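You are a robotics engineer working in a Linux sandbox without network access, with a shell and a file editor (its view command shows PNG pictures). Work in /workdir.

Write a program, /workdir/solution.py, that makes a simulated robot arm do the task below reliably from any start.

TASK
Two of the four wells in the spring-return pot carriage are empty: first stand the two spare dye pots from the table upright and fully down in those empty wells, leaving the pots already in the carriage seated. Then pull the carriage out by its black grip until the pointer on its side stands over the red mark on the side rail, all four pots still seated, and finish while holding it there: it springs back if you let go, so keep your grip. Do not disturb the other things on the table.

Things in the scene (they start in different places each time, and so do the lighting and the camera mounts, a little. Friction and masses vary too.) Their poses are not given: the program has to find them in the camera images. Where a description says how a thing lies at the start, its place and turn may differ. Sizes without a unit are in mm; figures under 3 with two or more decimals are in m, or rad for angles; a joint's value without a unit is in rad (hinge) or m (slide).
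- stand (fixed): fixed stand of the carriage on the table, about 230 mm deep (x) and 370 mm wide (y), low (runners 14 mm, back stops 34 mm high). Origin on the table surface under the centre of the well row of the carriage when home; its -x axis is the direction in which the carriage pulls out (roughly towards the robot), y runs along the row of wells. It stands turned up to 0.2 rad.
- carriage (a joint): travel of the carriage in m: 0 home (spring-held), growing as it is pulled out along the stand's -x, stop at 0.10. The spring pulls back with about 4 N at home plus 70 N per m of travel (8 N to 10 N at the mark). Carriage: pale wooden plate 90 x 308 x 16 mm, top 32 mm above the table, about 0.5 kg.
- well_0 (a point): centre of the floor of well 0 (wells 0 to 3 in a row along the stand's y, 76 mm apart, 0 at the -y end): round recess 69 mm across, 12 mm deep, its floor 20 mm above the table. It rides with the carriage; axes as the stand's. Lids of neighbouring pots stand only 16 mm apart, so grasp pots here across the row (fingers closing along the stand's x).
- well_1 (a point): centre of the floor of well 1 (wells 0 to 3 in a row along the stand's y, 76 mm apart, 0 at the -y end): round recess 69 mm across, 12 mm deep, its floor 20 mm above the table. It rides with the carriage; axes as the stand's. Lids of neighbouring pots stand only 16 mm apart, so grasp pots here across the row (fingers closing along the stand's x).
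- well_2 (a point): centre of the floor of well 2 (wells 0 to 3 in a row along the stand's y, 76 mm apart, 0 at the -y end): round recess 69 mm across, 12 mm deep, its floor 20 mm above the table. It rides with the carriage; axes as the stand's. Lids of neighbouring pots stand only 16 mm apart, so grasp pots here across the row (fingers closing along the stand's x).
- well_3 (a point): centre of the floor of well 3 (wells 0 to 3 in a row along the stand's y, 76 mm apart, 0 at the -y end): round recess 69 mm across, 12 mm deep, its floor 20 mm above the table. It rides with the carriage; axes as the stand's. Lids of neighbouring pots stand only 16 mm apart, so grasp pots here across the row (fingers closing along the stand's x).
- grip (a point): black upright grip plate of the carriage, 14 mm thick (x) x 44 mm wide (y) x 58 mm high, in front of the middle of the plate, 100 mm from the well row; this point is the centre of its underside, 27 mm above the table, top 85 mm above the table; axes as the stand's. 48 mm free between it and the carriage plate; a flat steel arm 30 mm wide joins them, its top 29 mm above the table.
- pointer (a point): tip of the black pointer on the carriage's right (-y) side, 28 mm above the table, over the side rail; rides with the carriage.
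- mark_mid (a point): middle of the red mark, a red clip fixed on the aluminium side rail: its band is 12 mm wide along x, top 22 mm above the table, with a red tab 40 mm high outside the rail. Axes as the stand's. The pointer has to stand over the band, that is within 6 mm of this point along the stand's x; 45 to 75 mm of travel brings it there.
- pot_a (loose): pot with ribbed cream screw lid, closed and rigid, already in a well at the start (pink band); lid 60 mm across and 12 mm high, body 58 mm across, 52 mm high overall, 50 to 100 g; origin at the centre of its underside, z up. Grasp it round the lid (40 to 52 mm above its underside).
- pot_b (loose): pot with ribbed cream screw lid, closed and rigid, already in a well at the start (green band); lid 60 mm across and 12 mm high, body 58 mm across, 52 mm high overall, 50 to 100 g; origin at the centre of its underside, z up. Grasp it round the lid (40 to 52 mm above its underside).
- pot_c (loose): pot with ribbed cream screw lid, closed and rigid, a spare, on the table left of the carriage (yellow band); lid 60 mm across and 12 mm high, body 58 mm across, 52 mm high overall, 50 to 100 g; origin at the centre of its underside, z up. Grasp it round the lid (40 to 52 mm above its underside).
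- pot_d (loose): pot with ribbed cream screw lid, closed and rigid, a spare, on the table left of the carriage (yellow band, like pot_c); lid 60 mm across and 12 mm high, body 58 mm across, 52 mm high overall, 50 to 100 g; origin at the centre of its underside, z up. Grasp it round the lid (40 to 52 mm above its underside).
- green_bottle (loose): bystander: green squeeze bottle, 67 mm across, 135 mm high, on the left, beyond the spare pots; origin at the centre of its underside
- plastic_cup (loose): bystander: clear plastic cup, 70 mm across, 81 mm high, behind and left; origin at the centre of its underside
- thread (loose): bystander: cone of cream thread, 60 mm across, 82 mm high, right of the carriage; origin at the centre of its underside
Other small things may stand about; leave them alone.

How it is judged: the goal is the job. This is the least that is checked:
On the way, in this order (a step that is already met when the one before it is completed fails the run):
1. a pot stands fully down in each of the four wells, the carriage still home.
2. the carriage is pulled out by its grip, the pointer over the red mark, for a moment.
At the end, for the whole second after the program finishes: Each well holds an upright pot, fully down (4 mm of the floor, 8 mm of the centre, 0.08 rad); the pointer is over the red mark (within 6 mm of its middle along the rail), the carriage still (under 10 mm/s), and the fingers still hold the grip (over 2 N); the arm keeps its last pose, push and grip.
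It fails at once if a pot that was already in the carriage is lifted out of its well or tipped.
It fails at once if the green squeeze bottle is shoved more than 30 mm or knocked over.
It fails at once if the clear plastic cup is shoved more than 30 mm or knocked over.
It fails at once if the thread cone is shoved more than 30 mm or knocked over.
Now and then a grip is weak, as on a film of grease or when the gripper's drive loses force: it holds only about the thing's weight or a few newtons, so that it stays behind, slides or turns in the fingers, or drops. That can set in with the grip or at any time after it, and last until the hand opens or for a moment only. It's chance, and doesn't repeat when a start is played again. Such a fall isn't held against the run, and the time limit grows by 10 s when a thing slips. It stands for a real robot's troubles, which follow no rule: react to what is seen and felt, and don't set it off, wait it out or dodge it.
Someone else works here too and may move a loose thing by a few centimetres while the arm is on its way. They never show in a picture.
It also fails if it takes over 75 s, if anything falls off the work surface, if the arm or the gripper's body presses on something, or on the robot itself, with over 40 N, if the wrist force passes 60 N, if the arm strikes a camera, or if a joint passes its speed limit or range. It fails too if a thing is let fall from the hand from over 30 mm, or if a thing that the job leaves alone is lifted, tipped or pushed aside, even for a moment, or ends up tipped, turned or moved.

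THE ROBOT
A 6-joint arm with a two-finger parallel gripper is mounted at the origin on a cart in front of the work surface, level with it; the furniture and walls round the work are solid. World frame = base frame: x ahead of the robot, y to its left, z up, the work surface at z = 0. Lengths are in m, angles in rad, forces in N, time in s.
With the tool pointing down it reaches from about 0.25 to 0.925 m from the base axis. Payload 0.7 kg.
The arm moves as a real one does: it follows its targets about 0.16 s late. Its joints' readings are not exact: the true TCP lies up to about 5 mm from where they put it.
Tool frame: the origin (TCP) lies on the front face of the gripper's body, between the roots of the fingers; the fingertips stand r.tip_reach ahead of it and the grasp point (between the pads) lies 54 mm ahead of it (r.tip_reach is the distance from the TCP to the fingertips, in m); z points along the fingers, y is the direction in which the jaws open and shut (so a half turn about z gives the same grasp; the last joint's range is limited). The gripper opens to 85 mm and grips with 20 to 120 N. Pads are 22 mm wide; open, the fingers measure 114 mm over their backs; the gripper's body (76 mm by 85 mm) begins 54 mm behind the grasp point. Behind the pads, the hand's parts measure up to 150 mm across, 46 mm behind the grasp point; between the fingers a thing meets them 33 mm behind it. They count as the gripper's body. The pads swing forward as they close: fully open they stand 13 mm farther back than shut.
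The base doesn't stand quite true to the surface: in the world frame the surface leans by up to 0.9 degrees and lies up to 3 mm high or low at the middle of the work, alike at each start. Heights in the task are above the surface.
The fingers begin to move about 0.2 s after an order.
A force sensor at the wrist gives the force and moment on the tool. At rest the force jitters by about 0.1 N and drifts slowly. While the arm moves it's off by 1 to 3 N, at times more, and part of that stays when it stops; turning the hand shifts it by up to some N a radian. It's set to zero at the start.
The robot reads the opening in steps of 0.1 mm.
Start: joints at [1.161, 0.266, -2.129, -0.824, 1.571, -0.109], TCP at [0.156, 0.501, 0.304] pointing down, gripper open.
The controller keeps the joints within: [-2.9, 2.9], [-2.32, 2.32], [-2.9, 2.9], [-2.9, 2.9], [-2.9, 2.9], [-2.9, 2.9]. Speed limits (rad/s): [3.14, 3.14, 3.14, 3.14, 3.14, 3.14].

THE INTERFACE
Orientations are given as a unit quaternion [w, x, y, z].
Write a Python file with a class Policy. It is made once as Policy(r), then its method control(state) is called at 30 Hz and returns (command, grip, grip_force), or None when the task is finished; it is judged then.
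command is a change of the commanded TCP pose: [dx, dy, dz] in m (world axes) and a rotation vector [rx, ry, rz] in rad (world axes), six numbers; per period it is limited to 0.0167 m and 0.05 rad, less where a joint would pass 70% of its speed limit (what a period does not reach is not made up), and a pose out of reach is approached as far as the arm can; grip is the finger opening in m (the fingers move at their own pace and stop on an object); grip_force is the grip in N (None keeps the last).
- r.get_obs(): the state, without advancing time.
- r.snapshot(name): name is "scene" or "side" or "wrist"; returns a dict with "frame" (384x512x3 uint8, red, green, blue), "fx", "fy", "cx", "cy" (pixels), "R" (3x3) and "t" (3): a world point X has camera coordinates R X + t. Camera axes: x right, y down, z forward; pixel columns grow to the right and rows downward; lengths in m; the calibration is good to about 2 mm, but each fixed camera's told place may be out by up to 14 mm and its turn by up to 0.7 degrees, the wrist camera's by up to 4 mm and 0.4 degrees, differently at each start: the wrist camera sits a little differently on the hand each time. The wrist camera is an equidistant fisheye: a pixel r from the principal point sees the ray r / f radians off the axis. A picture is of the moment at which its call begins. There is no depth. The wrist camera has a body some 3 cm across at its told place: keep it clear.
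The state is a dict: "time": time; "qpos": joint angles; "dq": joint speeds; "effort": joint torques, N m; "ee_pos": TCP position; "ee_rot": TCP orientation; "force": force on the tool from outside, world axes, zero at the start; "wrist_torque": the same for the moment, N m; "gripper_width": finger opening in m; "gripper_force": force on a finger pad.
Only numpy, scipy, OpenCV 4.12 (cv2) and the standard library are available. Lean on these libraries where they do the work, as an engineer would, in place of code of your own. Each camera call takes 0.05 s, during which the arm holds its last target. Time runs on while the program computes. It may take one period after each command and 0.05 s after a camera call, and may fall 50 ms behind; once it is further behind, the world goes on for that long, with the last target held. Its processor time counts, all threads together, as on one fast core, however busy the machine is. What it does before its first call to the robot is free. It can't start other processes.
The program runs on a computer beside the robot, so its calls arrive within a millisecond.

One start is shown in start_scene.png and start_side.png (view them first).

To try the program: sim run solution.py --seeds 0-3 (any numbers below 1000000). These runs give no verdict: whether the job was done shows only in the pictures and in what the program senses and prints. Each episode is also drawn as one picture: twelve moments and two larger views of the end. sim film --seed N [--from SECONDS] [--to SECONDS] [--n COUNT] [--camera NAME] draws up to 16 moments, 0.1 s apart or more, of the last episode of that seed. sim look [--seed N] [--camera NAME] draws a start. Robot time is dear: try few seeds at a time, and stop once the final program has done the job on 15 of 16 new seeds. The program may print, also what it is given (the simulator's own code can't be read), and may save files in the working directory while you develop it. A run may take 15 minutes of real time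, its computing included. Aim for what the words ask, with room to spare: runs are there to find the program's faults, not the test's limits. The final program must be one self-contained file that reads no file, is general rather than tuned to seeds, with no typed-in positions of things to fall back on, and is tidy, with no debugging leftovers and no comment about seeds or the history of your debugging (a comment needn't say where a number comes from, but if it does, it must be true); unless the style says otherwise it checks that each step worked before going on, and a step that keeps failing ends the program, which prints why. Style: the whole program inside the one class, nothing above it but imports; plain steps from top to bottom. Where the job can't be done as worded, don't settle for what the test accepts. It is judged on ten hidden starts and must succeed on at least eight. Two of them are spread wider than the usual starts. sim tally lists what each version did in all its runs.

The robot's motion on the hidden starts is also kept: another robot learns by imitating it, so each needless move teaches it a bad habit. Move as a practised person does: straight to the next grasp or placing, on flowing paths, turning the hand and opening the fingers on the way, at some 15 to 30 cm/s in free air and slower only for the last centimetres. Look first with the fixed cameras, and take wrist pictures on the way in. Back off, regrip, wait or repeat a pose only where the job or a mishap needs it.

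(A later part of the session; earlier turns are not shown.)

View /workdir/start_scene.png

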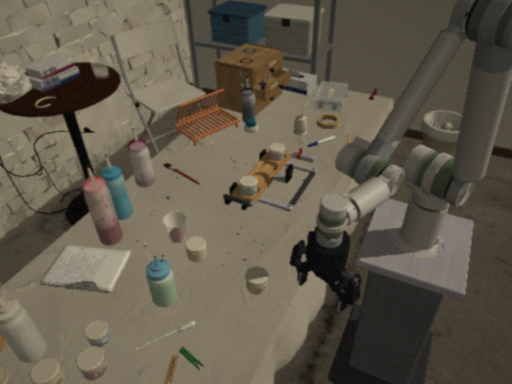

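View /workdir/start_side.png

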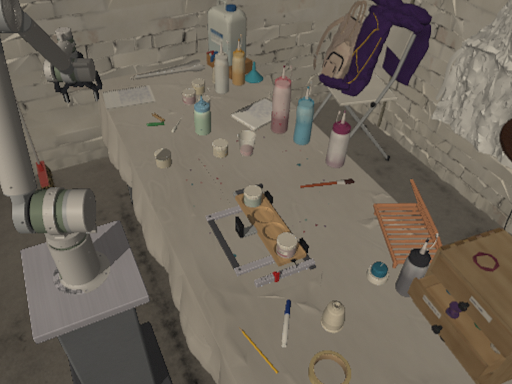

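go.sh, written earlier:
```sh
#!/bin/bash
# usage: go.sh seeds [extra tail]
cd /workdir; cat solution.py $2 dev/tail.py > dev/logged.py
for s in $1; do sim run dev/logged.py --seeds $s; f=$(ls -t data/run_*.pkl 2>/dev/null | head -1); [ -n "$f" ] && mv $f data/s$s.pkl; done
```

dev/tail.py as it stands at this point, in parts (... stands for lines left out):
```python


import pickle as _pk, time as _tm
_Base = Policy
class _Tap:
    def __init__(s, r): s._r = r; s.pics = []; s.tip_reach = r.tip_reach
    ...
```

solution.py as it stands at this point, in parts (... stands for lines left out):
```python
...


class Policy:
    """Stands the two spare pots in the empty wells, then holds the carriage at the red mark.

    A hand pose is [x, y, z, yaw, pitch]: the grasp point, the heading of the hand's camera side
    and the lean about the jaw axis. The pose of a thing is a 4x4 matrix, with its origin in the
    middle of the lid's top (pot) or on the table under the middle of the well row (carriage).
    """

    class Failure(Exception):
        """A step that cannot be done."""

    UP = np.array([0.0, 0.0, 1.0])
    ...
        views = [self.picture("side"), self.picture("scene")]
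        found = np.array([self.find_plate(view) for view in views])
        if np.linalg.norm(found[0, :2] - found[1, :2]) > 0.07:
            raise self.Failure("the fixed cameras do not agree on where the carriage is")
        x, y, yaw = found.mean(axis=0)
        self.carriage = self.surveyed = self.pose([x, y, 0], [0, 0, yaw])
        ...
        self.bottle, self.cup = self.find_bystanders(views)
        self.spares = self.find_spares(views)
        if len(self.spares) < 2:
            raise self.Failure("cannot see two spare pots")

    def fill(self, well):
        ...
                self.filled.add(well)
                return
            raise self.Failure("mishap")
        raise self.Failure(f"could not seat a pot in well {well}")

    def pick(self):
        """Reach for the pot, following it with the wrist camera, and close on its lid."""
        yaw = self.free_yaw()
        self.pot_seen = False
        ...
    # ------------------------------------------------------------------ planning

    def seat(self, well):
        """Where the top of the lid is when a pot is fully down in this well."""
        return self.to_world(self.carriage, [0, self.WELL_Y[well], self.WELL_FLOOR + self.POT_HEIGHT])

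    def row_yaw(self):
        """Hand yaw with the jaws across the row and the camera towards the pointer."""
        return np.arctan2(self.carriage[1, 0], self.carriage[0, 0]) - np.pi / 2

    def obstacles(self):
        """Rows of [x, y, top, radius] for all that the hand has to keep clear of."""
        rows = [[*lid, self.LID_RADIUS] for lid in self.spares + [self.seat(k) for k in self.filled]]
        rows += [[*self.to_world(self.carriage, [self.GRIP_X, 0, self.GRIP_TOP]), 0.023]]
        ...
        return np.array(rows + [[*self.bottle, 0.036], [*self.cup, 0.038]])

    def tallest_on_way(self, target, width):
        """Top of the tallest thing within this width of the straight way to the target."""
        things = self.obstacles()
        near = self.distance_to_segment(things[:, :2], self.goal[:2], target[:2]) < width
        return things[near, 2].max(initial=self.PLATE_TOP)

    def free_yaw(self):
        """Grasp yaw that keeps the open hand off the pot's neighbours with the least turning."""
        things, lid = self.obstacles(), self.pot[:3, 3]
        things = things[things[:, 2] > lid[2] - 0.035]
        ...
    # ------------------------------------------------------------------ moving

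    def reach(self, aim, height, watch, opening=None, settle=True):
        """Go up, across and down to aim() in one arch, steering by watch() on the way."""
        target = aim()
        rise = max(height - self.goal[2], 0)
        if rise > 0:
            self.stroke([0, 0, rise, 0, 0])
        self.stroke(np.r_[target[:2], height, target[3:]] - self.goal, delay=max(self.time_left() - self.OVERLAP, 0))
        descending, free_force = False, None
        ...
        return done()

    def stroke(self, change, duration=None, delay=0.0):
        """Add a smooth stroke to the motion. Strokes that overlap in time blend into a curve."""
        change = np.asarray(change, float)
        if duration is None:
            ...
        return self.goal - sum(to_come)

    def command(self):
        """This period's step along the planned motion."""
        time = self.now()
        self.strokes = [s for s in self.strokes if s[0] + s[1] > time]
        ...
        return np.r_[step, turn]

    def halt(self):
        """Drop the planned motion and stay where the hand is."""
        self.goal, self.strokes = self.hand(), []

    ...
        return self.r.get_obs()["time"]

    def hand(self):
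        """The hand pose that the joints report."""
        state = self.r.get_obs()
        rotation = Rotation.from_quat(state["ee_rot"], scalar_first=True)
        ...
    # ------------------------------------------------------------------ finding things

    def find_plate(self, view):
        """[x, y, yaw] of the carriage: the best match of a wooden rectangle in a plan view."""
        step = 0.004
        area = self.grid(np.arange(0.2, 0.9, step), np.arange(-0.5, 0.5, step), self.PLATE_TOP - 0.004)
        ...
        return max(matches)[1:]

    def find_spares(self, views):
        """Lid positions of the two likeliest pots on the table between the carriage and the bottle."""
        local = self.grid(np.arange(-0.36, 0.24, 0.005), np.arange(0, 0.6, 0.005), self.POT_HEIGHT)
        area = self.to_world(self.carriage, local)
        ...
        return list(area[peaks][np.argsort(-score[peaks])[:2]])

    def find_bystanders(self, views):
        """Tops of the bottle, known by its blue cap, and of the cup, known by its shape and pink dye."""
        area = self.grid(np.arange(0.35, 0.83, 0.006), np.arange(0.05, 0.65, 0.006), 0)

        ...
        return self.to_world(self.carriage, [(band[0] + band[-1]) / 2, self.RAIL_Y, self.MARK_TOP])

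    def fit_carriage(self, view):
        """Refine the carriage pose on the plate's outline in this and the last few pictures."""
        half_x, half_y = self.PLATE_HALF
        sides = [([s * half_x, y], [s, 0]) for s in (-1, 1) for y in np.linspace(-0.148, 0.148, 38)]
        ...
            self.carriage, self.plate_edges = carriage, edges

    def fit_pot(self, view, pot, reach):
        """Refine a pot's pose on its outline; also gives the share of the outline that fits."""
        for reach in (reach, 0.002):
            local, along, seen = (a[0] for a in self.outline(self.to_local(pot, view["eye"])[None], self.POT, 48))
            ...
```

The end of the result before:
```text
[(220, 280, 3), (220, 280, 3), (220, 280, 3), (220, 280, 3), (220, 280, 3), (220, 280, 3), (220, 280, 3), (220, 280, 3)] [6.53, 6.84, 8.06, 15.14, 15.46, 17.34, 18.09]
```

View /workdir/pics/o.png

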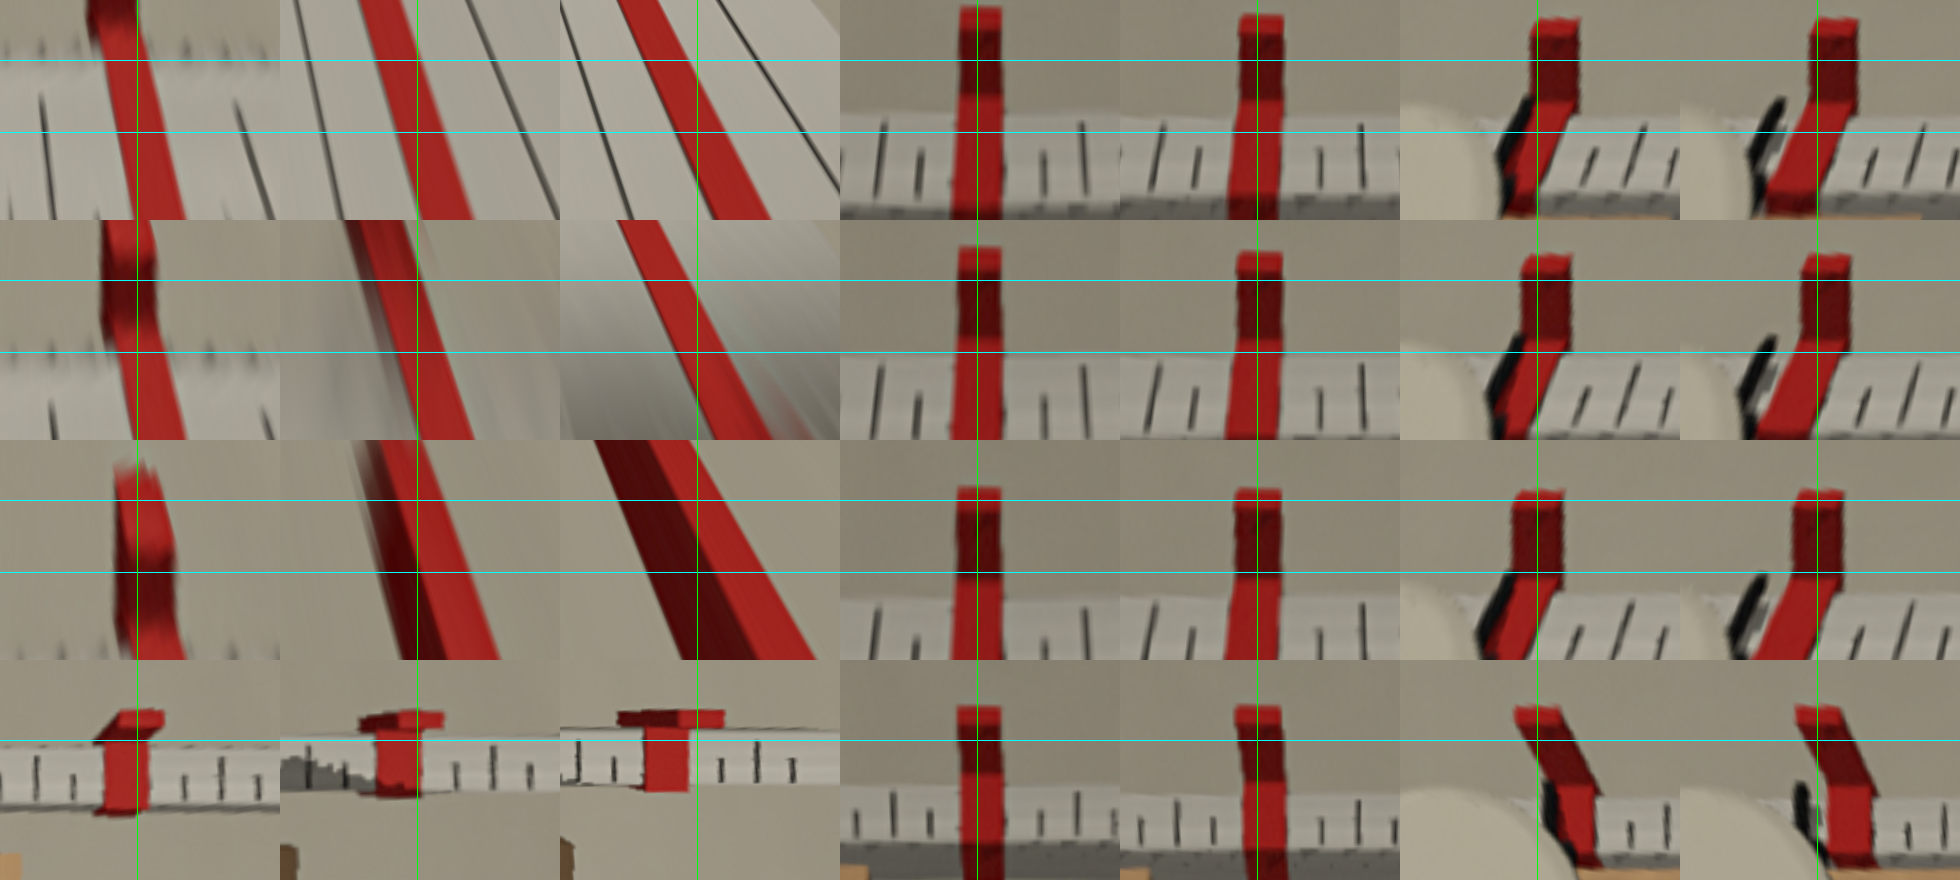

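```bash
cd /workdir; cat > solution.py <<'E'
import cv2
import numpy as np
from scipy import ndimage
from scipy.spatial.transform import Rotation


class Policy:
    """Stands the two spare pots in the empty wells, then holds the carriage at the red mark.

    The steps are generators: each yield hands one control period to the robot.
    A hand pose is [x, y, z, yaw, pitch, roll]: the grasp point, the heading of the hand's camera
    side, and its lean about and across the jaw axis. The pose of a thing is a 4x4 matrix with its
    origin in the middle of the lid's top (pot) or on the table under the middle of the well row
    (carriage).
    """

    class Failure(Exception):
        """A step that cannot be done."""

    UP = np.array([0.0, 0.0, 1.0])

    # The things. A round shape is (radius at the top, radius at the foot, height) of its outline.
    POT = (0.0292, 0.0284, 0.052)
    CUP = (0.035, 0.025, 0.081)
    POT_HEIGHT = 0.052
    LID_WIDTH = 0.060
    BOTTLE_HEIGHT = 0.135
    PLATE_HALF = np.array([0.045, 0.154])
    PLATE_TOP = 0.032
    PLATE_BOTTOM = 0.016
    WELL_Y = 0.076 * (np.arange(4) - 1.5)
    WELL_FLOOR = 0.020
    GRIP_X = -0.100
    GRIP_TOP = 0.085
    GRIP_THICKNESS = 0.014
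    TAB_Y = -0.1855         # middle of the red mark's upright tab

    # The hand.
    GRASP_POINT = 0.054
    LID_DEPTH = 0.012       # grasp point below the top of the lid
    POT_OPENING = 0.082
    POT_FORCE = 35.0
    GRIP_OPENING = 0.045
    GRIP_FORCE = 45.0
    GRIP_LEAN = -0.45       # lets the wrist camera see the mark while the grip is held

    # The motion.
    PERIOD = 1 / 30
    MAX_STEP = 0.0165
    MAX_TURN = 0.0495
    SPEED = 0.22
    TURN_SPEED = 0.85
    OVERLAP = 0.35          # time for which one stroke of a path runs on into the next
    LOOK_EVERY = 0.25
    BUMP_FORCE = 10.0
    TRIES = 4

    def __init__(self, r):
        self.r = r
        self.state = r.get_obs()
        self.sent_position = self.state["ee_pos"].copy()
        self.sent_rotation = Rotation.from_quat(self.state["ee_rot"], scalar_first=True)
        self.goal, self.strokes = self.hand(), []
        self.opening, self.force = self.POT_OPENING, self.POT_FORCE
        self.plate_edges = []
        self.jaw_offset = 0.0
        self.steps = self.job()

    def control(self, state):
        self.state = state
        try:
            next(self.steps)
        except StopIteration:
            return None
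        except self.Failure as why:
            print("Stopped:", why)
            return None
        return self.command(), self.opening, self.force

    # ------------------------------------------------------------------ the job

    def job(self):
        self.survey()
        while self.spares:
            yield from self.seat_a_pot()
        yield from self.hold_at_mark()

    def survey(self):
        """Find the carriage, its pots, the bystanders and the spare pots with the fixed cameras."""
        views = [self.picture("side"), self.picture("scene")]
        found = np.array([self.find_plate(view) for view in views])
        if np.linalg.norm(found[0, :2] - found[1, :2]) > 0.07:
            raise self.Failure("the fixed cameras do not agree on where the carriage is")
        x, y, yaw = found.mean(axis=0)
        self.carriage = self.pose([x, y, 0], [0, 0, yaw])
        for view, seen in zip(views, found):
            view["eye"] = view["eye"] + [x - seen[0], y - seen[1], 0]
        scores = [self.shape_map(views, self.seat(k) + self.square(0.012, 0.003), self.POT).max() for k in range(4)]
        self.filled = set(np.argsort(scores)[2:].tolist())
        self.bottle, self.cup = self.find_bystanders(views)
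        self.spares = self.find_spares(views)
        if len(self.spares) < 2:
            raise self.Failure("cannot see two spare pots")

    def seat_a_pot(self):
        """Bring the nearest spare pot to the farthest empty well."""
        self.spares.sort(key=lambda lid: -np.linalg.norm(lid[:2] - self.goal[:2]))
        self.pot = self.pose(self.spares.pop())
        well = min(set(range(4)) - self.filled)
        for _ in range(self.TRIES):
            placed = (yield from self.pick()) and (yield from self.place(well))
            if not placed:
                yield from self.find_pot_again()
            seated = [k for k in range(4) if k not in self.filled and self.is_seated(self.pot, k)]
            if seated:
                self.filled.update(seated)
                return
        raise self.Failure(f"could not seat a pot in well {well}")

    def pick(self):
        """Reach for the pot, following it with the wrist camera, and close on its lid."""
        chosen_at, yaw = self.pot[:3, 3], self.free_yaw()

        def aim():
            nonlocal chosen_at, yaw
            lid, axis = self.pot[:3, 3], self.pot[:3, 2]
            if np.linalg.norm(lid - chosen_at) > 0.025:
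                chosen_at, yaw = lid, self.free_yaw()
            x, y, z = Rotation.from_euler("z", -yaw).apply(axis)
            return np.r_[lid - self.LID_DEPTH * axis, yaw, np.arctan2(x, z), np.clip(-np.arcsin(y), -0.3, 0.3)]

        self.opening = self.POT_OPENING
        height = max(self.pot[2, 3] + 0.075, self.tallest_on_way(aim(), 0.11) + 0.035)
        if not (yield from self.reach(aim, height, self.watch_pot)):
            return False
        self.held = np.linalg.inv(self.hand_frame(self.goal)) @ self.pot
        return (yield from self.close(self.LID_WIDTH, self.POT_FORCE))

    def place(self, well):
        """Carry the pot to a well, set it down by feel, let go and see where it stands."""
        hover = 0.016

        def aim():
            hand = np.r_[0, 0, 0, self.row_yaw(), np.arctan2(-self.held[0, 2], -self.held[2, 2]), 0]
            hand[:3] = self.seat(well) + hover * self.UP - (self.hand_frame(hand) @ self.held)[:3, 3]
            return hand

        for _ in range(self.TRIES):
            height = self.tallest_on_way(aim(), 0.085) + 0.02 + self.POT_HEIGHT - self.LID_DEPTH
            if (yield from self.reach(aim, height, self.watch_carry, width=self.LID_WIDTH)):
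                yield from self.lower(hover + 0.001)
            if not self.watch_carry():
                return False
            print("down", (self.pot[:3, 3] - self.seat(well)) * 1000)
            if self.is_seated(self.pot, well):
                break
        else:
            raise self.Failure(f"the pot does not go down into well {well}")
        self.opening = self.POT_OPENING
        yield from self.wait(1.0, lambda: self.state["gripper_width"] > self.LID_WIDTH + 0.006)
        self.pot, score = self.fit_pot(self.picture("wrist"), self.pose(self.pot[:3, 3]))
        print("seated", (self.pot[:3, 3] - self.seat(well)) * 1000, score)
        return score > 0.55 and self.is_seated(self.pot, well)

    def find_pot_again(self):
        """After a mishap, open the hand and look for the pot: from close by, then from higher up."""
        self.halt()
        self.opening = self.POT_OPENING
        yield from self.wait(1.0, lambda: self.state["gripper_width"] > self.LID_WIDTH + 0.01)
        around = self.pot[:3, 3]
        for height, radius in ((0.14, 0.07), (0.22, 0.15)):
            self.stroke([0, 0, max(height - self.goal[2], 0), 0, 0, 0])
            if radius > 0.1:
                self.stroke(np.r_[around[:2], self.goal[2:4], 0, 0] - self.goal, delay=0.2)
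            yield from self.wait(self.time_left())
            pot, score = self.search_pot(self.picture("wrist"), around, radius)
            print("again", round(self.now(), 2), pot[:3, 3], pot[:3, 2], score)
            if score > 0.65:
                break
        else:
            raise self.Failure("lost sight of the pot")
        if pot[2, 2] < 0.7:
            raise self.Failure("the pot has fallen over")
        self.pot = pot

    def hold_at_mark(self):
        """Take the grip and pull; if the hold gives way, ease the carriage home and take it anew."""
        self.travel = None
        for _ in range(self.TRIES):
            if (yield from self.take_grip()):
                home = self.goal, self.carriage
                if (yield from self.pull()):
                    return
                self.halt()
                self.stroke(home[0] - self.goal, 1.2)
                yield from self.wait(3.0, self.arrived)
                self.carriage = home[1]
            self.opening = self.GRIP_OPENING
            yield from self.wait(1.0, lambda: abs(self.state["gripper_width"] - self.GRIP_OPENING) < 0.005)
        raise self.Failure("could not hold the carriage at the mark")

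    def take_grip(self):
        """Close across the grip plate, so that a finger lies behind it, reading the mark on the way."""

        def aim():
            grip = self.to_world(self.carriage, [self.GRIP_X, 0, self.GRIP_TOP - 0.017])
            hand = np.r_[grip, self.row_yaw(), self.GRIP_LEAN, 0]
            hand[:3] -= self.jaw_offset * self.hand_frame(hand)[:3, 1]
            return hand

        if self.travel is None or np.linalg.norm(aim() - self.goal) > 0.01:
            if not (yield from self.reach(aim, self.GRIP_TOP + 0.04, self.watch_mark, opening=self.GRIP_OPENING)):
                return False
        yield from self.wait(0.1)
        self.free_force = self.state["force"]
        self.watch_mark()
        return self.travel is not None and (yield from self.close(self.GRIP_THICKNESS, self.GRIP_FORCE))

    def pull(self):
        """Draw the carriage out until the wrist camera shows the pointer over the mark."""
        inward, to_go, give = self.carriage[:3, 0], self.travel, 0.002
        for _ in range(self.TRIES):
            self.stroke(np.r_[-(to_go + give) * inward, 0, 0, 0], 0.4 + abs(to_go) / 0.1)
            end = self.now() + self.time_left() + 0.35
            while self.now() < end:
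                yield
                if not self.holds(self.GRIP_THICKNESS) or self.state["gripper_force"] < self.GRIP_FORCE / 4:
                    return False
                strain = self.state["force"] - self.free_force
                strain -= (strain @ inward) * inward
                self.goal = self.goal + np.r_[1e-5 * (strain - np.clip(strain, -5, 5)), 0, 0, 0]
            self.carriage = self.pose(-to_go * inward) @ self.carriage
            view = self.picture("wrist")
            self.carriage = self.fit_slide(view)
            to_go, give = self.travel_to_mark(view), 0.0
            print("to go", to_go, self.state["force"] - self.free_force, self.state["gripper_force"])
            if to_go is None:
                return False
            if abs(to_go) < 0.0025:
                return True
        return False

    # ------------------------------------------------------------------ watching on the way

    def watch_pot(self):
        """Follow the pot that the hand is making for; False if it is not under the arriving hand."""
        lid = self.pot[:3, 3]
        offset = (self.hand() - self.goal)[[0, 1, 3]]
        distance = np.linalg.norm(offset[:2])
        if distance > 0.15 or abs(offset[2]) > 1.2:
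            return True
        view = self.picture("wrist")
        lids = self.free_places(lid + self.square(0.06, 0.004))
        best = lids[self.shape_scores(view, lids, self.POT, self.pot[:3, :3]).argmax()]
        pot, score = self.fit_pot(view, self.pose(best - lid) @ self.pot)
        print("pot", round(self.now(), 2), pot[:3, 3].round(4), round(score, 2))
        if score > 0.6 and abs(pot[2, 3] - lid[2]) < 0.02:
            self.pot = pot
            return True
        return distance > 0.02

    def watch_carry(self):
        """Follow the carriage and the pot's place in the hand; False if the pot is gone."""
        if not self.holds(self.LID_WIDTH):
            return False
        view = self.picture("wrist")
        pot, score = self.fit_pot(view, view["hand"] @ self.held)
        if score < 0.7:
            pot, score = max((pot, score), self.search_in_hand(view), key=lambda fit: fit[1])
        if score > 0.55:
            self.held = np.linalg.inv(view["hand"]) @ pot
            self.jaw_offset = self.held[1, 3]
        self.pot = view["hand"] @ self.held
        self.fit_carriage(view)
        print("carry", round(self.now(), 2), (self.held[:3, 3] * 1000).round(1), self.held[0, 2].round(2), round(score, 2), self.carriage[:3, 3].round(4), round(self.row_yaw(), 3))
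        return True

    def watch_mark(self):
        """Follow the carriage and read how far it has to come out."""
        view = self.picture("wrist")
        self.fit_carriage(view)
        self.travel = self.travel_to_mark(view) or self.travel
        print("mark", round(self.now(), 2), self.travel, self.carriage[:3, 3].round(4), round(self.row_yaw(), 3))
        return True

    # ------------------------------------------------------------------ planning

    def seat(self, well):
        """Where the top of the lid is when a pot is fully down in this well."""
        return self.to_world(self.carriage, [0, self.WELL_Y[well], self.WELL_FLOOR + self.POT_HEIGHT])

    def is_seated(self, pot, well):
        error = pot[:3, 3] - self.seat(well)
        return np.linalg.norm(error[:2]) < 0.0075 and abs(error[2]) < 0.0045 and pot[2, 2] > np.cos(0.12)

    def row_yaw(self):
        """Hand yaw with the jaws across the row and the camera towards the pointer."""
        return np.arctan2(self.carriage[1, 0], self.carriage[0, 0]) - np.pi / 2

    def other_pots(self):
        return self.spares + [self.seat(k) for k in self.filled]

    def free_places(self, lids):
        """Those of the lid positions that no other known thing takes up."""
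        lids = lids.reshape(-1, 3)
        others = np.array(self.other_pots() + [self.bottle, self.cup])
        return lids[(np.linalg.norm(lids[:, None] - others, axis=-1) > 0.04).all(axis=1)]

    def obstacles(self):
        """Rows of [x, y, top, radius] for all that the hand has to keep clear of."""
        rows = [[*lid, self.LID_WIDTH / 2] for lid in self.other_pots()]
        rows += [[*self.bottle, 0.036], [*self.cup, 0.038]]
        rows += [[*self.to_world(self.carriage, [self.GRIP_X, 0, self.GRIP_TOP]), 0.023]]
        rows += [[*self.to_world(self.carriage, [x, y, 0.04]), 0.02]
                 for x in (-0.025, 0.04) for y in np.linspace(-0.17, 0.17, 11)]
        return np.array(rows)

    def tallest_on_way(self, target, width):
        """Top of the tallest thing within this width of the straight way to the target."""
        things = self.obstacles()
        near = self.distance_to_segment(things[:, :2], self.goal[:2], target[:2]) < width
        return things[near, 2].max(initial=self.PLATE_TOP)

    def free_yaw(self):
        """Grasp yaw that keeps the open hand off the pot's neighbours with the least turning."""
        things, lid = self.obstacles(), self.pot[:3, 3]
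        things = things[things[:, 2] > lid[2] - 0.035]
        half_span = np.interp(things[:, 2] - lid[2], [0, 0.035], [0.045, 0.062])
        yaws = self.row_yaw() + np.arange(-0.3, 2.8, 0.05)
        costs = []
        for yaw in yaws:
            jaw = half_span[:, None] * [-np.sin(yaw), np.cos(yaw)]
            gap = self.distance_to_segment(things[:, :2], lid[:2] - jaw, lid[:2] + jaw) - things[:, 3] - 0.015
            turning = 5 * (yaw - self.row_yaw()) ** 2 + (yaw - self.planned(self.now())[3]) ** 2
            costs.append(turning + 1e5 * np.sum(np.maximum(0.025 - gap, 0) ** 2))
        return yaws[np.argmin(costs)]

    # ------------------------------------------------------------------ moving

    def reach(self, aim, height, watch, opening=None, width=None):
        """Go up, across and down to aim() in one arch, steering by watch() on the way.

        The fingers go to the opening on the way down. False if watch() says so, if the hand
        bumps into something, or if a thing of this width is no longer between the fingers.
        """
        target = aim()
        if height > self.goal[2]:
            self.stroke([0, 0, height - self.goal[2], 0, 0, 0])
        self.stroke(np.r_[target[:2], height, target[3:]] - self.goal, delay=max(self.time_left() - self.OVERLAP, 0))
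        free_force, end, next_look = None, np.inf, self.now() + self.LOOK_EVERY
        while self.now() < end:
            yield
            going_down = free_force is not None
            bumped = going_down and np.linalg.norm(self.state["force"] - free_force) > self.BUMP_FORCE
            if bumped or (width and not self.holds(width)):
                print("bump/lost", round(self.now(), 2), self.state["force"], free_force)
                self.halt()
                return False
            if self.now() > next_look:
                sound = watch()
                change, target = aim() - target, aim()
                size = np.linalg.norm(change * [1, 1, 1, 0.05, 0.05, 0.05])
                if not sound or (going_down and size > 0.012):
                    self.halt()
                    return sound and (yield from self.reach(aim, height, watch, opening, width))
                self.stroke(change, 0.25 + size / 0.1)
                next_look = self.now() + self.LOOK_EVERY
            to_come = self.goal - self.planned(self.now() + 0.25)
            if not going_down and np.linalg.norm(to_come * [1, 1, 0, 0.1, 0.1, 0.1]) < 0.003:
                self.stroke([0, 0, target[2] - self.goal[2], 0, 0, 0])
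                self.opening = opening or self.opening
                free_force, end = self.state["force"], self.now() + self.time_left() - (0.15 if width else 0)
        return True

    def lower(self, depth):
        """Go down slowly by about this much, until the wrist feels the touch."""
        free = np.median([self.state["force"][2]])
        self.stroke([0, 0, -depth, 0, 0, 0], 0.7)
        self.stroke([0, 0, -0.005, 0, 0, 0], 0.6, delay=0.6)
        yield from self.wait(1.5, lambda: self.state["force"][2] - free > 3.5)
        self.halt()

    def close(self, width, force):
        """Close the fingers; tells whether they have stopped on a thing of this width."""
        self.opening, self.force = 0.0, force
        yield from self.wait(0.25)
        yield from self.wait(0.8, lambda: self.holds(width) and self.state["gripper_force"] > 0.6 * force)
        return self.holds(width) and self.state["gripper_force"] > force / 4

    def holds(self, width):
        return abs(self.state["gripper_width"] - width) < 0.005

    def wait(self, seconds, done=lambda: False):
        """Let the motion run on for this long or until done()."""
        end = self.now() + seconds
        while not done() and self.now() < end:
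            yield

    def stroke(self, change, duration=None, delay=0.0):
        """Add a smooth stroke to the motion. Strokes that overlap in time blend into a curve."""
        change = np.asarray(change, float)
        if duration is None:
            duration = max(0.3 + np.linalg.norm(change[:3]) / self.SPEED, np.linalg.norm(change[3:]) / self.TURN_SPEED)
        self.strokes.append((self.now() + delay, duration, change))
        self.goal = self.goal + change

    def planned(self, time):
        return self.goal - sum(change * (1 + np.cos(np.pi * np.clip((time - start) / duration, 0, 1))) / 2
                               for start, duration, change in self.strokes)

    def command(self):
        """This period's step along the planned motion."""
        time = self.now()
        self.strokes = [(start, duration, change) for start, duration, change in self.strokes if start + duration > time]
        frame = self.hand_frame(self.planned(time + self.PERIOD))
        step = frame[:3, 3] - self.GRASP_POINT * frame[:3, 2] - self.sent_position
        turn = (Rotation.from_matrix(frame[:3, :3]) * self.sent_rotation.inv()).as_rotvec()
        step /= max(1, np.linalg.norm(step) / self.MAX_STEP)
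        turn /= max(1, np.linalg.norm(turn) / self.MAX_TURN)
        self.sent_position = self.sent_position + step
        self.sent_rotation = Rotation.from_rotvec(turn) * self.sent_rotation
        return np.r_[step, turn]

    def halt(self):
        """Drop the planned motion and stay where the hand is."""
        self.goal, self.strokes = self.hand(), []

    def time_left(self):
        return max([start + duration - self.now() for start, duration, _ in self.strokes], default=0.0)

    def arrived(self):
        return not self.strokes and np.linalg.norm(self.state["dq"]) < 0.02

    def now(self):
        return self.r.get_obs()["time"]

    def hand(self):
        """The hand pose that the joints report."""
        state = self.r.get_obs()
        rotation = Rotation.from_quat(state["ee_rot"], scalar_first=True)
        angles = (rotation * Rotation.from_euler("x", np.pi)).as_euler("ZYX")
        return np.r_[state["ee_pos"] + rotation.apply(self.GRASP_POINT * self.UP), angles]

    def hand_frame(self, hand):
        return self.pose(hand[:3], Rotation.from_euler("ZYX", hand[3:] + [0, 0, np.pi]).as_rotvec())

    # ------------------------------------------------------------------ finding things

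    def find_plate(self, view):
        """[x, y, yaw] of the carriage: the best match of a wooden rectangle in a plan view."""
        step = 0.004
        area = self.grid(np.arange(0.2, 0.9, step), np.arange(-0.5, 0.5, step), self.PLATE_TOP - 0.004)
        wood = self.sample(view, view["wood"], area)
        wood = np.clip((wood - np.median(wood) - 0.1) / 0.15, 0, 1)
        cells = self.grid(np.arange(-30, 31) * step, np.arange(-48, 49) * step, 0)
        matches = []
        for yaw in np.arange(-0.4, 0.41, 0.02):
            plate = (abs(self.to_local(self.pose([0, 0, 0], [0, 0, yaw]), cells)[..., :2]) < self.PLATE_HALF).all(axis=-1)
            _, score, _, (column, row) = cv2.minMaxLoc(cv2.matchTemplate(wood, np.float32(plate), cv2.TM_CCOEFF))
            matches.append((score / plate.sum(), *area[row + 30, column + 48, :2], yaw))
        return max(matches)[1:]

    def find_bystanders(self, views):
        """Tops of the bottle, known by its blue cap, and of the cup, known by its shape and pink dye."""
        area = self.grid(np.arange(0.35, 0.83, 0.006), np.arange(0.05, 0.65, 0.006), 0)

        def tint(weights, height):
            plans = np.array([self.sample(view, view["log"], area + height * self.UP) @ weights for view in views])
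            plans = np.clip((plans - np.median(plans, axis=(1, 2), keepdims=True)) / 0.15, 0, 1)
            return ndimage.gaussian_filter(plans, (0, 3, 3))

        bottle = tint([-0.5, 0, 0.5], self.BOTTLE_HEIGHT - 0.025).min(axis=0)
        cup = tint([0.5, -1, 0.5], 0.015).mean(axis=0) * self.shape_map(views, area + self.CUP[2] * self.UP, self.CUP)
        spots = area.reshape(-1, 3)
        return spots[bottle.argmax()] + self.BOTTLE_HEIGHT * self.UP, spots[cup.argmax()] + self.CUP[2] * self.UP

    def find_spares(self, views):
        """Lid positions of the two likeliest pots on the table between the carriage and the bottle."""
        local = self.grid(np.arange(-0.4, 0.24, 0.005), np.arange(0, 0.65, 0.005), self.POT_HEIGHT)
        area = self.to_world(self.carriage, local)
        score = self.shape_map(views, area, self.POT)
        score[(abs(local[..., :2]) < self.PLATE_HALF + 0.02).all(axis=-1)] = 0
        score[area[..., 1] > self.bottle[1] + 0.05] = 0
        for x, y, _ in (self.bottle, self.cup):
            score[np.hypot(area[..., 0] - x, area[..., 1] - y) < 0.04] = 0
        peaks = (score == ndimage.maximum_filter(score, 19)) & (score > 0.45)
        return list(area[peaks][np.argsort(-score[peaks])[:2]])

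    def search_pot(self, view, around, radius):
        """The best fit of a pot that has come to rest near this point, upright or leaning."""
        leans = [[0, 0, 0]] + [[lean * np.cos(a), lean * np.sin(a), 0]
                               for lean in (0.3, 0.6) for a in np.arange(8) * np.pi / 4]
        spots = np.r_[around[:2], self.carriage[2, 3]] + self.square(radius, 0.005)
        lids = self.free_places(np.array([spots + z * self.UP for z in (0.052, 0.068, 0.084, 0.124)]))
        fits = []
        for lean in leans:
            pot = self.pose([0, 0, 0], lean)
            pot[:3, 3] = lids[self.shape_scores(view, lids, self.POT, pot[:3, :3]).argmax()]
            fits.append(self.fit_pot(view, pot, lean=0.2 if np.any(lean) else 0.001))
            if fits[0][1] > 0.8:
                break
        return max(fits, key=lambda fit: fit[1] + 0.1 * (fit is fits[0]))

    def search_in_hand(self, view):
        """The best fit of a pot that has slid or turned between the pads."""
        lids = self.square(0.024, 0.003).reshape(-1, 3)[:, [0, 2, 1]] + [0, self.jaw_offset, 0]
        lids = self.to_world(view["hand"], lids)
        guesses = []
        for lean in np.linspace(-0.6, 0.6, 9):
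            turn = (view["hand"] @ self.pose([0, 0, 0], [0, np.pi + lean, 0]))[:3, :3]
            scores = self.shape_scores(view, lids, self.POT, turn)
            guesses.append((scores.max(), lids[scores.argmax()], turn))
        _, lid, turn = max(guesses, key=lambda guess: guess[0])
        return self.fit_pot(view, self.pose(lid, Rotation.from_matrix(turn).as_rotvec()), lean=0.1)

    def travel_to_mark(self, view):
        """How far the mark's tab stands ahead of the pointer, or None if it is not in plain view."""
        xs = np.arange(-0.11, 0.05, 0.00025)
        line = self.to_world(self.carriage, self.grid(xs, np.array([self.TAB_Y]), 0.033))
        red = self.sample(view, view["log"], line)[:, 0] @ [1, -1, 0]
        tab = xs[red > max(0.5, red.max() / 2)]
        if not self.in_frame(view, line[red.argmax()]).all() or len(tab) == 0 or not 0.008 < np.ptp(tab) < 0.018:
            return None
        return -(tab[0] + tab[-1]) / 2

    def fit_carriage(self, view):
        """Refine the carriage pose on the plate's outline in this and the last few pictures."""
        carriage = self.carriage
        for reach in (0.006 if self.plate_edges else 0.03, 0.004):
            local, planes = self.find_plate_edges(view, carriage, reach)
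            edges = self.plate_edges[-5:] + [(local, planes)]
            weights = np.concatenate([np.full(len(e[0]), 0.5 ** (len(edges) - n - 1)) for n, e in enumerate(edges)])
            carriage = self.fit_pose(carriage, *map(np.concatenate, zip(*edges)), weights,
                                     [0.02, 0.02, 0.003, 0.002, 0.002, 0.02])
        if np.sum(abs(self.misses(carriage, local, planes)) < 0.0015) >= 25:
            shift = carriage[:3, 3] - self.carriage[:3, 3]     # the fixed cameras were this far out
            self.spares = [lid + shift for lid in self.spares]
            self.bottle, self.cup = self.bottle + shift, self.cup + shift
            self.carriage, self.plate_edges = carriage, edges

    def fit_slide(self, view):
        """The carriage pose refined along its slide only, on the plate's front edge."""
        local, planes = self.find_plate_edges(view, self.carriage, 0.012)
        front = local[:, 0] == -self.PLATE_HALF[0]
        if front.sum() < 8:
            raise self.Failure("cannot see the carriage to check the pointer")
        inward = self.carriage[:3, 0]
        shift = np.median(self.misses(self.carriage, local[front], planes[front]) / (planes[front, :3] @ inward))
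        return self.pose(shift * inward) @ self.carriage

    def find_plate_edges(self, view, carriage, reach):
        """Points of the plate's outline that show in the picture, and the planes they are seen in."""
        half_x, half_y = self.PLATE_HALF
        sides = [([s * half_x, y], [s, 0]) for s in (-1, 1) for y in np.linspace(-0.148, 0.148, 50)]
        ends = [([x, s * half_y], [0, s]) for s in (-1, 1) for x in np.linspace(-0.04, 0.04, 21)]
        spots, outward = np.array(sides + ends).transpose(1, 0, 2)
        eye = self.to_local(carriage, view["eye"])
        side_face_seen = ((eye[:2] - spots) * outward).sum(axis=1) > 0
        local = np.c_[spots, np.where(side_face_seen, self.PLATE_BOTTOM, self.PLATE_TOP)]
        along = np.cross(self.UP, np.c_[outward, np.zeros(len(spots))])
        planes, good = self.find_edges(view, view["wood"], carriage, local, along, reach, 0.12, signed=True)
        rise = (self.WELL_FLOOR + self.POT_HEIGHT - local[:, 2:]) / (eye[2] - local[:, 2:])
        for k in self.filled:
            good &= self.distance_to_segment([0, self.WELL_Y[k]], spots, spots + rise * (eye[:2] - spots)) > 0.036
        return local[good], planes[good]

    def fit_pot(self, view, pot, lean=0.001):
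        """Refine a pot's pose on its outline; also gives the share of the outline that fits."""
        for reach in (0.004, 0.003, 0.002):
            local, along, seen = (a[0] for a in self.outline(self.to_local(pot, view["eye"])[None], self.POT, 48))
            local, along = local[seen], along[seen]
            planes, good = self.find_edges(view, view["grey"], pot, local, along, reach, 0.025)
            pot = self.fit_pose(pot, local[good], planes[good], 1.0, [0.02, 0.02, 0.01, lean, lean, 0.001])
        return pot, np.mean(good & (abs(self.misses(pot, local, planes)) < 0.001))

    # ------------------------------------------------------------------ matching outlines

    def shape_map(self, views, tops, shape):
        """How well all these views agree on an upright shape at each cell of a grid of positions."""
        maps = [self.shape_scores(view, tops.reshape(-1, 3), shape, np.eye(3)).reshape(tops.shape[:2]) for view in views]
        return ndimage.gaussian_filter(np.mean([ndimage.maximum_filter(m, 3) for m in maps], axis=0), 0.7)

    def shape_scores(self, view, tops, shape, turn):
        """For each position, how well the picture's edges run along the outline of the shape there."""
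        blur = max(1.0, 0.0018 * view["fx"] / np.linalg.norm(tops.mean(axis=0) - view["eye"]))
        grey = cv2.GaussianBlur(view["grey"], (0, 0), blur)
        slope = cv2.merge([cv2.Sobel(grey, -1, 1, 0, scale=blur / 8), cv2.Sobel(grey, -1, 0, 1, scale=blur / 8)])
        local, along, seen = self.outline((view["eye"] - tops) @ turn, shape, 24)
        points = tops[:, None] + local @ turn.T
        pixels = self.project(view, points)
        run = self.unit(self.project(view, points + 0.001 * along @ turn.T) - pixels)
        slope = cv2.remap(slope, pixels, None, cv2.INTER_LINEAR)
        total = (slope ** 2).sum(axis=-1)
        fit = (total - 2 * (slope * run).sum(axis=-1) ** 2) / (total + 0.008 ** 2)
        return (fit * seen).sum(axis=1) / seen.sum(axis=1)

    def outline(self, eyes, shape, count):
        """Points on a round shape's top rim, foot and sides as seen from eyes in its own frame.

        Gives the points, the outline's direction at each, and whether the top leaves it in view.
        """
        top, foot, height = shape
        bearing = np.arctan2(eyes[:, 1], eyes[:, 0])[:, None]
        spread = np.arccos(top / np.maximum(top, np.hypot(eyes[:, 0], eyes[:, 1])))[:, None]
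        base, side = count // 2 - 1, count // 8
        angle = bearing + np.c_[np.tile(np.arange(count) * 2 * np.pi / count, (len(eyes), 1)),
                                spread * np.linspace(-0.9, 0.9, base), spread * np.repeat([-1, 1], side)]
        down = np.r_[np.full(count, 0.02), np.ones(base), np.tile(np.linspace(0.3, 0.85, side), 2)]
        radius, cos, sin = top + (foot - top) * down, np.cos(angle), np.sin(angle)
        points = np.stack(np.broadcast_arrays(radius * cos, radius * sin, -height * down), axis=-1)
        along = np.stack([-sin, cos, 0 * sin], axis=-1)
        along[:, count + base:] = self.UP
        return points, along, (np.arange(len(down)) < count) | (spread > 0.8)

    def find_edges(self, view, image, pose, local, along, reach, contrast, signed=False):
        """Search across a model's outline for steps in the image (if signed, falling outwards).

        Gives the plane [normal, distance] through the eye and each step, and which steps are clear.
        """
        points, along = self.to_world(pose, local), along @ pose[:3, :3].T
        outward = self.unit(np.cross(points - view["eye"], along))
        offsets = np.arange(-reach - 0.002, reach + 0.002, 0.00025)
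        lines = points[:, None] + offsets[:, None] * outward[:, None]
        profiles = np.mean([self.sample(view, image, lines + s * along[:, None]) for s in (-0.001, 0, 0.001)], axis=0)
        steps = -7 * ndimage.gaussian_filter1d(profiles, 2, order=1, mode="nearest")
        steps = steps if signed else abs(steps)
        best = (steps * np.exp(-0.5 * (offsets / reach) ** 2))[:, 8:-8].argmax(axis=1) + 8
        rows = np.arange(len(points))
        found = lines[rows, best]
        normals = self.unit(np.cross(found - view["eye"], along))
        return np.c_[normals, normals @ view["eye"]], (steps[rows, best] > contrast) & self.in_frame(view, found)

    def fit_pose(self, pose, local, planes, weights, spread):
        """Move a pose, by about spread at most, so that its points lie in their planes, ignoring strays."""
        noise = 0.0007
        arms = local @ pose[:3, :3].T
        matrix = np.c_[planes[:, :3], np.cross(arms, planes[:, :3])] / noise
        miss = self.misses(pose, local, planes) / noise
        change = np.zeros(6)
        for scale in (30, 10, 5, 3, 2, 1, 1, 1):
            weighted = matrix.T * weights / (1 + ((matrix @ change - miss) / scale) ** 2)
            change = np.linalg.solve(weighted @ matrix + np.diag(np.power(spread, -2.0)), weighted @ miss)
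        turn = Rotation.from_rotvec(change[3:]) * Rotation.from_matrix(pose[:3, :3])
        return self.pose(pose[:3, 3] + change[:3], turn.as_rotvec())

    def misses(self, pose, local, planes):
        return planes[:, 3] - (self.to_world(pose, local) * planes[:, :3]).sum(axis=1)

    # ------------------------------------------------------------------ cameras and geometry

    def picture(self, name):
        """A picture in log colours, with its brightness and a wood tint that shadows hardly change."""
        hand = self.hand_frame(self.hand())
        view = self.r.snapshot(name)
        log = cv2.log(view["frame"].astype(np.float32) + 12)
        red, green, blue = cv2.split(log)
        return dict(view, hand=hand, fisheye=name == "wrist", eye=-view["R"].T @ view["t"],
                    log=log, grey=(red + green + blue) / 3, wood=(red + green) / 2 - blue)

    def in_frame(self, view, points):
        pixels = self.project(view, points)
        return ((pixels > 3) & (pixels < np.subtract(view["grey"].shape[::-1], 4))).all(axis=-1)

    def sample(self, view, image, points):
        return cv2.remap(image, self.project(view, points), None, cv2.INTER_LINEAR, borderMode=cv2.BORDER_REPLICATE)

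    @staticmethod
    def project(view, points):
        x, y, z = np.moveaxis(np.float32((points - view["eye"]) @ view["R"].T), -1, 0)
        radius = np.hypot(x, y) + 1e-9
        scale = np.arctan2(radius, z) / radius if view["fisheye"] else 1 / z
        return np.float32(np.stack([view["fx"] * scale * x + view["cx"], view["fy"] * scale * y + view["cy"]], axis=-1))

    @staticmethod
    def pose(position, rotvec=(0, 0, 0)):
        pose = np.eye(4)
        pose[:3, :3], pose[:3, 3] = Rotation.from_rotvec(rotvec).as_matrix(), position
        return pose

    @staticmethod
    def to_world(pose, points):
        return np.asarray(points) @ pose[:3, :3].T + pose[:3, 3]

    @staticmethod
    def to_local(pose, points):
        return (points - pose[:3, 3]) @ pose[:3, :3]

    @staticmethod
    def grid(xs, ys, z):
        return np.stack(np.broadcast_arrays(xs[:, None], ys[None, :], z), axis=-1)

    def square(self, half, step):
        offsets = np.arange(-half, half + step / 2, step)
        return self.grid(offsets, offsets, 0)

    @staticmethod
    def unit(vectors):
        return vectors / np.linalg.norm(vectors, axis=-1, keepdims=True)

    @staticmethod
    def distance_to_segment(points, start, end):
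        span = end - start
        share = np.clip(((points - start) * span).sum(axis=-1) / ((span ** 2).sum(axis=-1) + 1e-12), 0, 1)
        return np.linalg.norm(points - start - share[:, None] * span, axis=-1)
E
sed -i 's/^_Base = Policy/_Base = Policy; np.set_printoptions(precision=4, suppress=True)/' dev/tail.py
time dev/go.sh "10 12 20"
```

```text
seed 10: ran (19.71 s, 0.38 s of it while the program computed)
  peaks (forces smoothed over 0.04 s; joint_speed as a share of its limit): {'wrist_N': 18.25, 'joint_speed': 0.29}
  printed:
    pot 2.39 [0.3895 0.2462 0.045 ] 0.93
    pot 2.71 [0.3905 0.2461 0.0427] 0.94
    pot 3.02 [0.3916 0.247  0.0459] 0.94
    pot 3.34 [0.3924 0.2472 0.0474] 0.98
    pot 3.66 [0.3932 0.2471 0.0474] 0.94
    carry 4.44 [ 0.1 -2.6 -9.9] 0.0 0.98 [ 0.614 -0.068  0.   ] -1.711
    carry 4.76 [  0.2  -2.6 -10. ] 0.0 0.96 [ 0.614 -0.068  0.   ] -1.711
    carry 5.08 [  0.2  -2.6 -10. ] 0.0 0.95 [ 0.614 -0.068  0.   ] -1.711
    carry 5.39 [  0.2  -2.6 -10. ] 0.01 0.98 [ 0.6163 -0.0827 -0.0014] -1.703
    carry 5.71 [  0.2  -2.6 -10. ] 0.01 0.99 [ 0.6173 -0.0825 -0.005 ] -1.712
    carry 6.03 [  0.3  -2.6 -10.1] 0.01 0.98 [ 0.6181 -0.0821 -0.0057] -1.71
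    carry 6.34 [  0.4  -2.5 -10.1] 0.01 0.9 [ 0.6178 -0.0825 -0.0045] -1.711
    carry 6.66 [  0.5  -2.5 -10.4] 0.01 0.81 [ 0.6181 -0.0814 -0.0047] -1.711
    carry 7.67 [  0.4  -2.6 -10.6] 0.01 0.84 [ 0.6183 -0.0815 -0.0048] -1.71
    down [ 0.655  -0.5903  2.0572]
    seated [ 1.1441 -1.0134  1.8552] 0.8433734939759037
    pot 9.91 [0.5728 0.3184 0.042 ] 0.8
    pot 10.22 [0.5731 0.3151 0.0454] 0.96
    pot 10.54 [0.5733 0.3147 0.0469] 0.98
    pot 10.86 [0.5735 0.3148 0.0469] 0.99
    carry 11.64 [  0.4  -2.5 -10.1] 0.0 0.99 [ 0.6183 -0.0815 -0.0048] -1.71
    carry 11.96 [  0.5  -2.5 -10.2] 0.0 0.99 [ 0.6183 -0.0815 -0.0048] -1.71
    carry 12.28 [  0.5  -2.5 -10.2] 0.0 0.99 [ 0.6183 -0.0815 -0.0048] -1.71
    carry 12.59 [  0.5  -2.5 -10.1] 0.0 0.99 [ 0.6182 -0.0843 -0.0045] -1.713
    carry 12.91 [  0.5  -2.5 -10.2] 0.0 0.99 [ 0.6182 -0.0835 -0.0038] -1.712
    carry 13.22 [  1.2  -2.7 -10.9] 0.0 0.89 [ 0.6182 -0.0835 -0.0039] -1.712
    carry 13.54 [  0.9  -2.6 -10.8] 0.0 0.94 [ 0.6181 -0.0835 -0.0038] -1.712
    carry 14.53 [  0.8  -2.6 -10.7] 0.0 0.88 [ 0.6183 -0.0835 -0.0039] -1.712
    down [0.2895 0.3619 0.9148]
    seated [ 0.7481 -1.0228  1.7045] 0.7831325301204819
    mark 15.16 None [ 0.6183 -0.0836 -0.0039] -1.712
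    mark 15.47 None [ 0.6183 -0.0833 -0.0041] -1.712
    mark 15.79 0.06824999999999996 [ 0.6184 -0.0826 -0.0043] -1.711
    mark 16.11 0.06862499999999996 [ 0.6184 -0.0828 -0.0044] -1.711
    mark 16.36 0.06862499999999996 [ 0.6185 -0.0825 -0.0043] -1.711
    to go 0.0002499999999999031 [9.7851 0.7037 3.2685] 47.47159123420715
seed 10 drawn, picture: /workdir/pics/film_6_10.png
1 run
seed 12: ran (23.32 s, 0.44 s of it while the program computed)
  peaks (forces smoothed over 0.04 s; joint_speed as a share of its limit): {'wrist_N': 18.05, 'joint_speed': 0.43}
  printed:
    /workdir/dev/logged.py:698: RuntimeWarning: invalid value encountered in divide
      return vectors / np.linalg.norm(vectors, axis=-1, keepdims=True)
    pot 2.46 [0.4555 0.3233 0.0503] 0.99
    pot 2.77 [0.4255 0.3076 0.0566] 0.19
    pot 3.09 [0.4557 0.323  0.0516] 0.96
    pot 3.41 [0.4556 0.3231 0.0513] 0.95
    pot 3.73 [0.4561 0.3231 0.0511] 0.99
    carry 4.51 [ 0.3 -0.3 -9.8] 0.0 0.93 [0.546 0.126 0.   ] -1.681
    carry 4.83 [ 0.3 -0.4 -9.9] 0.0 0.96 [0.5526 0.1252 0.0003] -1.702
    carry 5.14 [ 0.5 -0.3 -9.9] 0.0 0.93 [ 0.5531  0.126  -0.0026] -1.701
    carry 5.46 [ 0.5 -0.4 -9.9] 0.0 0.9 [ 0.5522  0.1255 -0.0013] -1.704
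    carry 5.78 [  1.   -0.3 -10.5] 0.01 0.8 [ 0.5519  0.1255 -0.0009] -1.704
    carry 6.09 [  1.   -0.5 -10.6] 0.01 0.87 [ 0.5522  0.1275 -0.0009] -1.704
    carry 6.41 [  0.9  -0.3 -10.6] 0.01 0.82 [ 0.5523  0.1283 -0.0006] -1.704
    carry 7.36 [  0.3  -0.2 -10.1] 0.01 0.93 [ 0.5523  0.1284 -0.0007] -1.703
    down [ 0.5106 -0.042   1.2385]
    seated [ 1.4287 -0.3436  1.2563] 0.8795180722891566
    pot 8.79 [0.688  0.1695 0.0513] 0.69
    pot 9.11 [0.6873 0.1694 0.0515] 0.93
    pot 9.43 [0.6874 0.1693 0.0519] 0.95
    carry 10.31 [  0.2  -0.6 -10.9] 0.0 0.88 [0.5521 0.1283 0.    ] -1.702
    bump/lost 10.44 [ 0.8136  0.3152 -0.6379] None
    again 11.66 [0.6868 0.1685 0.0523] [-0.0005 -0.0013  1.    ] 0.9759036144578314
    pot 13.04 [0.6884 0.1694 0.0526] 0.95
    pot 13.36 [0.6886 0.1701 0.0524] 0.99
    pot 13.68 [0.6886 0.1707 0.0526] 0.95
    pot 13.99 [0.6889 0.1708 0.0527] 0.96
    pot 14.31 [0.6892 0.1706 0.0522] 0.87
    carry 15.03 [-0.3 -0.2 -9.8] 0.0 0.9 [0.5521 0.1283 0.    ] -1.702
    carry 15.34 [-0.3 -0.3 -9.7] 0.0 0.96 [0.5521 0.1283 0.    ] -1.702
    carry 15.66 [-0.3 -0.3 -9.9] 0.0 0.92 [ 0.5521  0.1285 -0.0002] -1.703
    carry 15.97 [-0.5 -0.6 -9.9] 0.01 0.89 [ 0.5522  0.1285 -0.0004] -1.702
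    carry 16.29 [  0.2  -0.4 -11.1] 0.01 0.81 [ 0.5525  0.1282 -0.0005] -1.704
    carry 16.61 [  0.2  -0.4 -10.3] 0.01 0.84 [ 0.5522  0.1279 -0.001 ] -1.705
    carry 16.93 [  1.   -0.7 -11.5] 0.01 0.7 [ 0.5522  0.1277 -0.0008] -1.704
    carry 18.31 [  0.1  -0.3 -17.3] 0.01 0.86 [ 0.5523  0.1275 -0.0005] -1.703
    down [0.2158 1.2925 2.1707]
    seated [0.7208 1.1977 1.6986] 0.8795180722891566
    mark 18.94 None [ 0.5524  0.1274 -0.0005] -1.704
    mark 19.26 0.05424999999999995 [ 0.5522  0.1274 -0.0005] -1.704
    mark 19.57 0.05524999999999995 [ 0.5523  0.1274 -0.0003] -1.703
    mark 19.89 0.05537499999999995 [0.5523 0.1273 0.0004] -1.701
    mark 20.11 0.05537499999999995 [0.5524 0.1274 0.0007] -1.701
    to go 0.001249999999999904 [ 8.0872 -2.1712  5.1858] 46.32513463497162
seed 12 drawn, picture: /workdir/pics/film_7_12.png
1 run
seed 20: ran (11.26 s, 0.42 s of it while the program computed)
  peaks (forces smoothed over 0.04 s; joint_speed as a share of its limit): {'wrist_N': 42.0, 'joint_speed': 0.43}; upsets: ['pot_c was moved 26 mm at 1.9 s']
  printed:
    pot 2.44 [0.3659 0.2761 0.0432] 0.98
    pot 2.76 [0.3648 0.2782 0.0434] 0.8
    pot 3.08 [0.3662 0.2787 0.0453] 0.96
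    pot 3.39 [0.3666 0.2787 0.0483] 0.95
    carry 4.34 [  1.    0.1 -12.1] 0.0 0.8 [ 0.578 -0.052  0.   ] -1.541
    carry 4.66 [  1.1   0.1 -12.1] 0.0 0.78 [ 0.578 -0.052  0.   ] -1.541
    carry 4.97 [-1.6 -0.6 -9.5] 0.0 0.61 [ 0.578 -0.052  0.   ] -1.541
    carry 5.29 [  0.5  -0.2 -12.2] 0.25 0.75 [ 0.5802 -0.0353 -0.003 ] -1.546
    carry 5.61 [  0.5  -0.2 -12.3] 0.25 0.73 [ 0.577  -0.0347  0.0009] -1.56
    carry 5.92 [  0.5  -0.3 -12.3] 0.25 0.71 [ 0.578  -0.0341 -0.0024] -1.561
    carry 6.24 [  0.8   0.  -12.4] 0.25 0.71 [ 0.5781 -0.033  -0.0026] -1.562
    carry 6.56 [  0.8  -0.2 -12.8] 0.25 0.72 [ 0.5779 -0.0318 -0.0016] -1.562
    carry 6.88 [  0.5  -0.1 -11.8] 0.25 0.73 [ 0.5779 -0.0313 -0.0013] -1.561
    carry 7.19 [  1.    0.1 -12.7] 0.25 0.72 [ 0.5779 -0.0312 -0.0014] -1.561
    carry 7.78 [  5.5  -1.2 -11.3] 0.18 0.77 [ 0.5781 -0.0314 -0.0016] -1.56
    down [ 1.6128 -4.7802  7.6094]
    bump/lost 7.91 [-15.6659   9.8651  23.7593] [-21.5638  13.7407  34.375 ]
    carry 7.96 [  6.6  -1.  -12.7] 0.18 0.71 [ 0.5783 -0.0313 -0.0015] -1.56
    down [ 1.8893 -5.6841  8.4426]
    carry 8.28 [  6.4  -1.2 -12.3] 0.18 0.76 [ 0.5786 -0.0314 -0.0013] -1.563
    carry 8.96 [  1.2  -0.1 -15.2] -0.13 0.78 [ 0.5786 -0.0315 -0.0012] -1.562
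    down [-0.8728  5.7297  7.7871]
    carry 9.28 [  1.6  -0.3 -15.8] -0.16 0.72 [ 0.5785 -0.0315 -0.0011] -1.562
    carry 9.86 [  3.   -0.2 -15. ] -0.05 0.69 [ 0.5781 -0.0316 -0.0014] -1.559
    down [ 0.0202 -1.4799 11.894 ]
    Stopped: the pot does not go down into well 0
seed 20 drawn, picture: /workdir/pics/film_8_20.png
1 run

real	1m39.712s
user	0m0.103s
sys	0m0.022s
```

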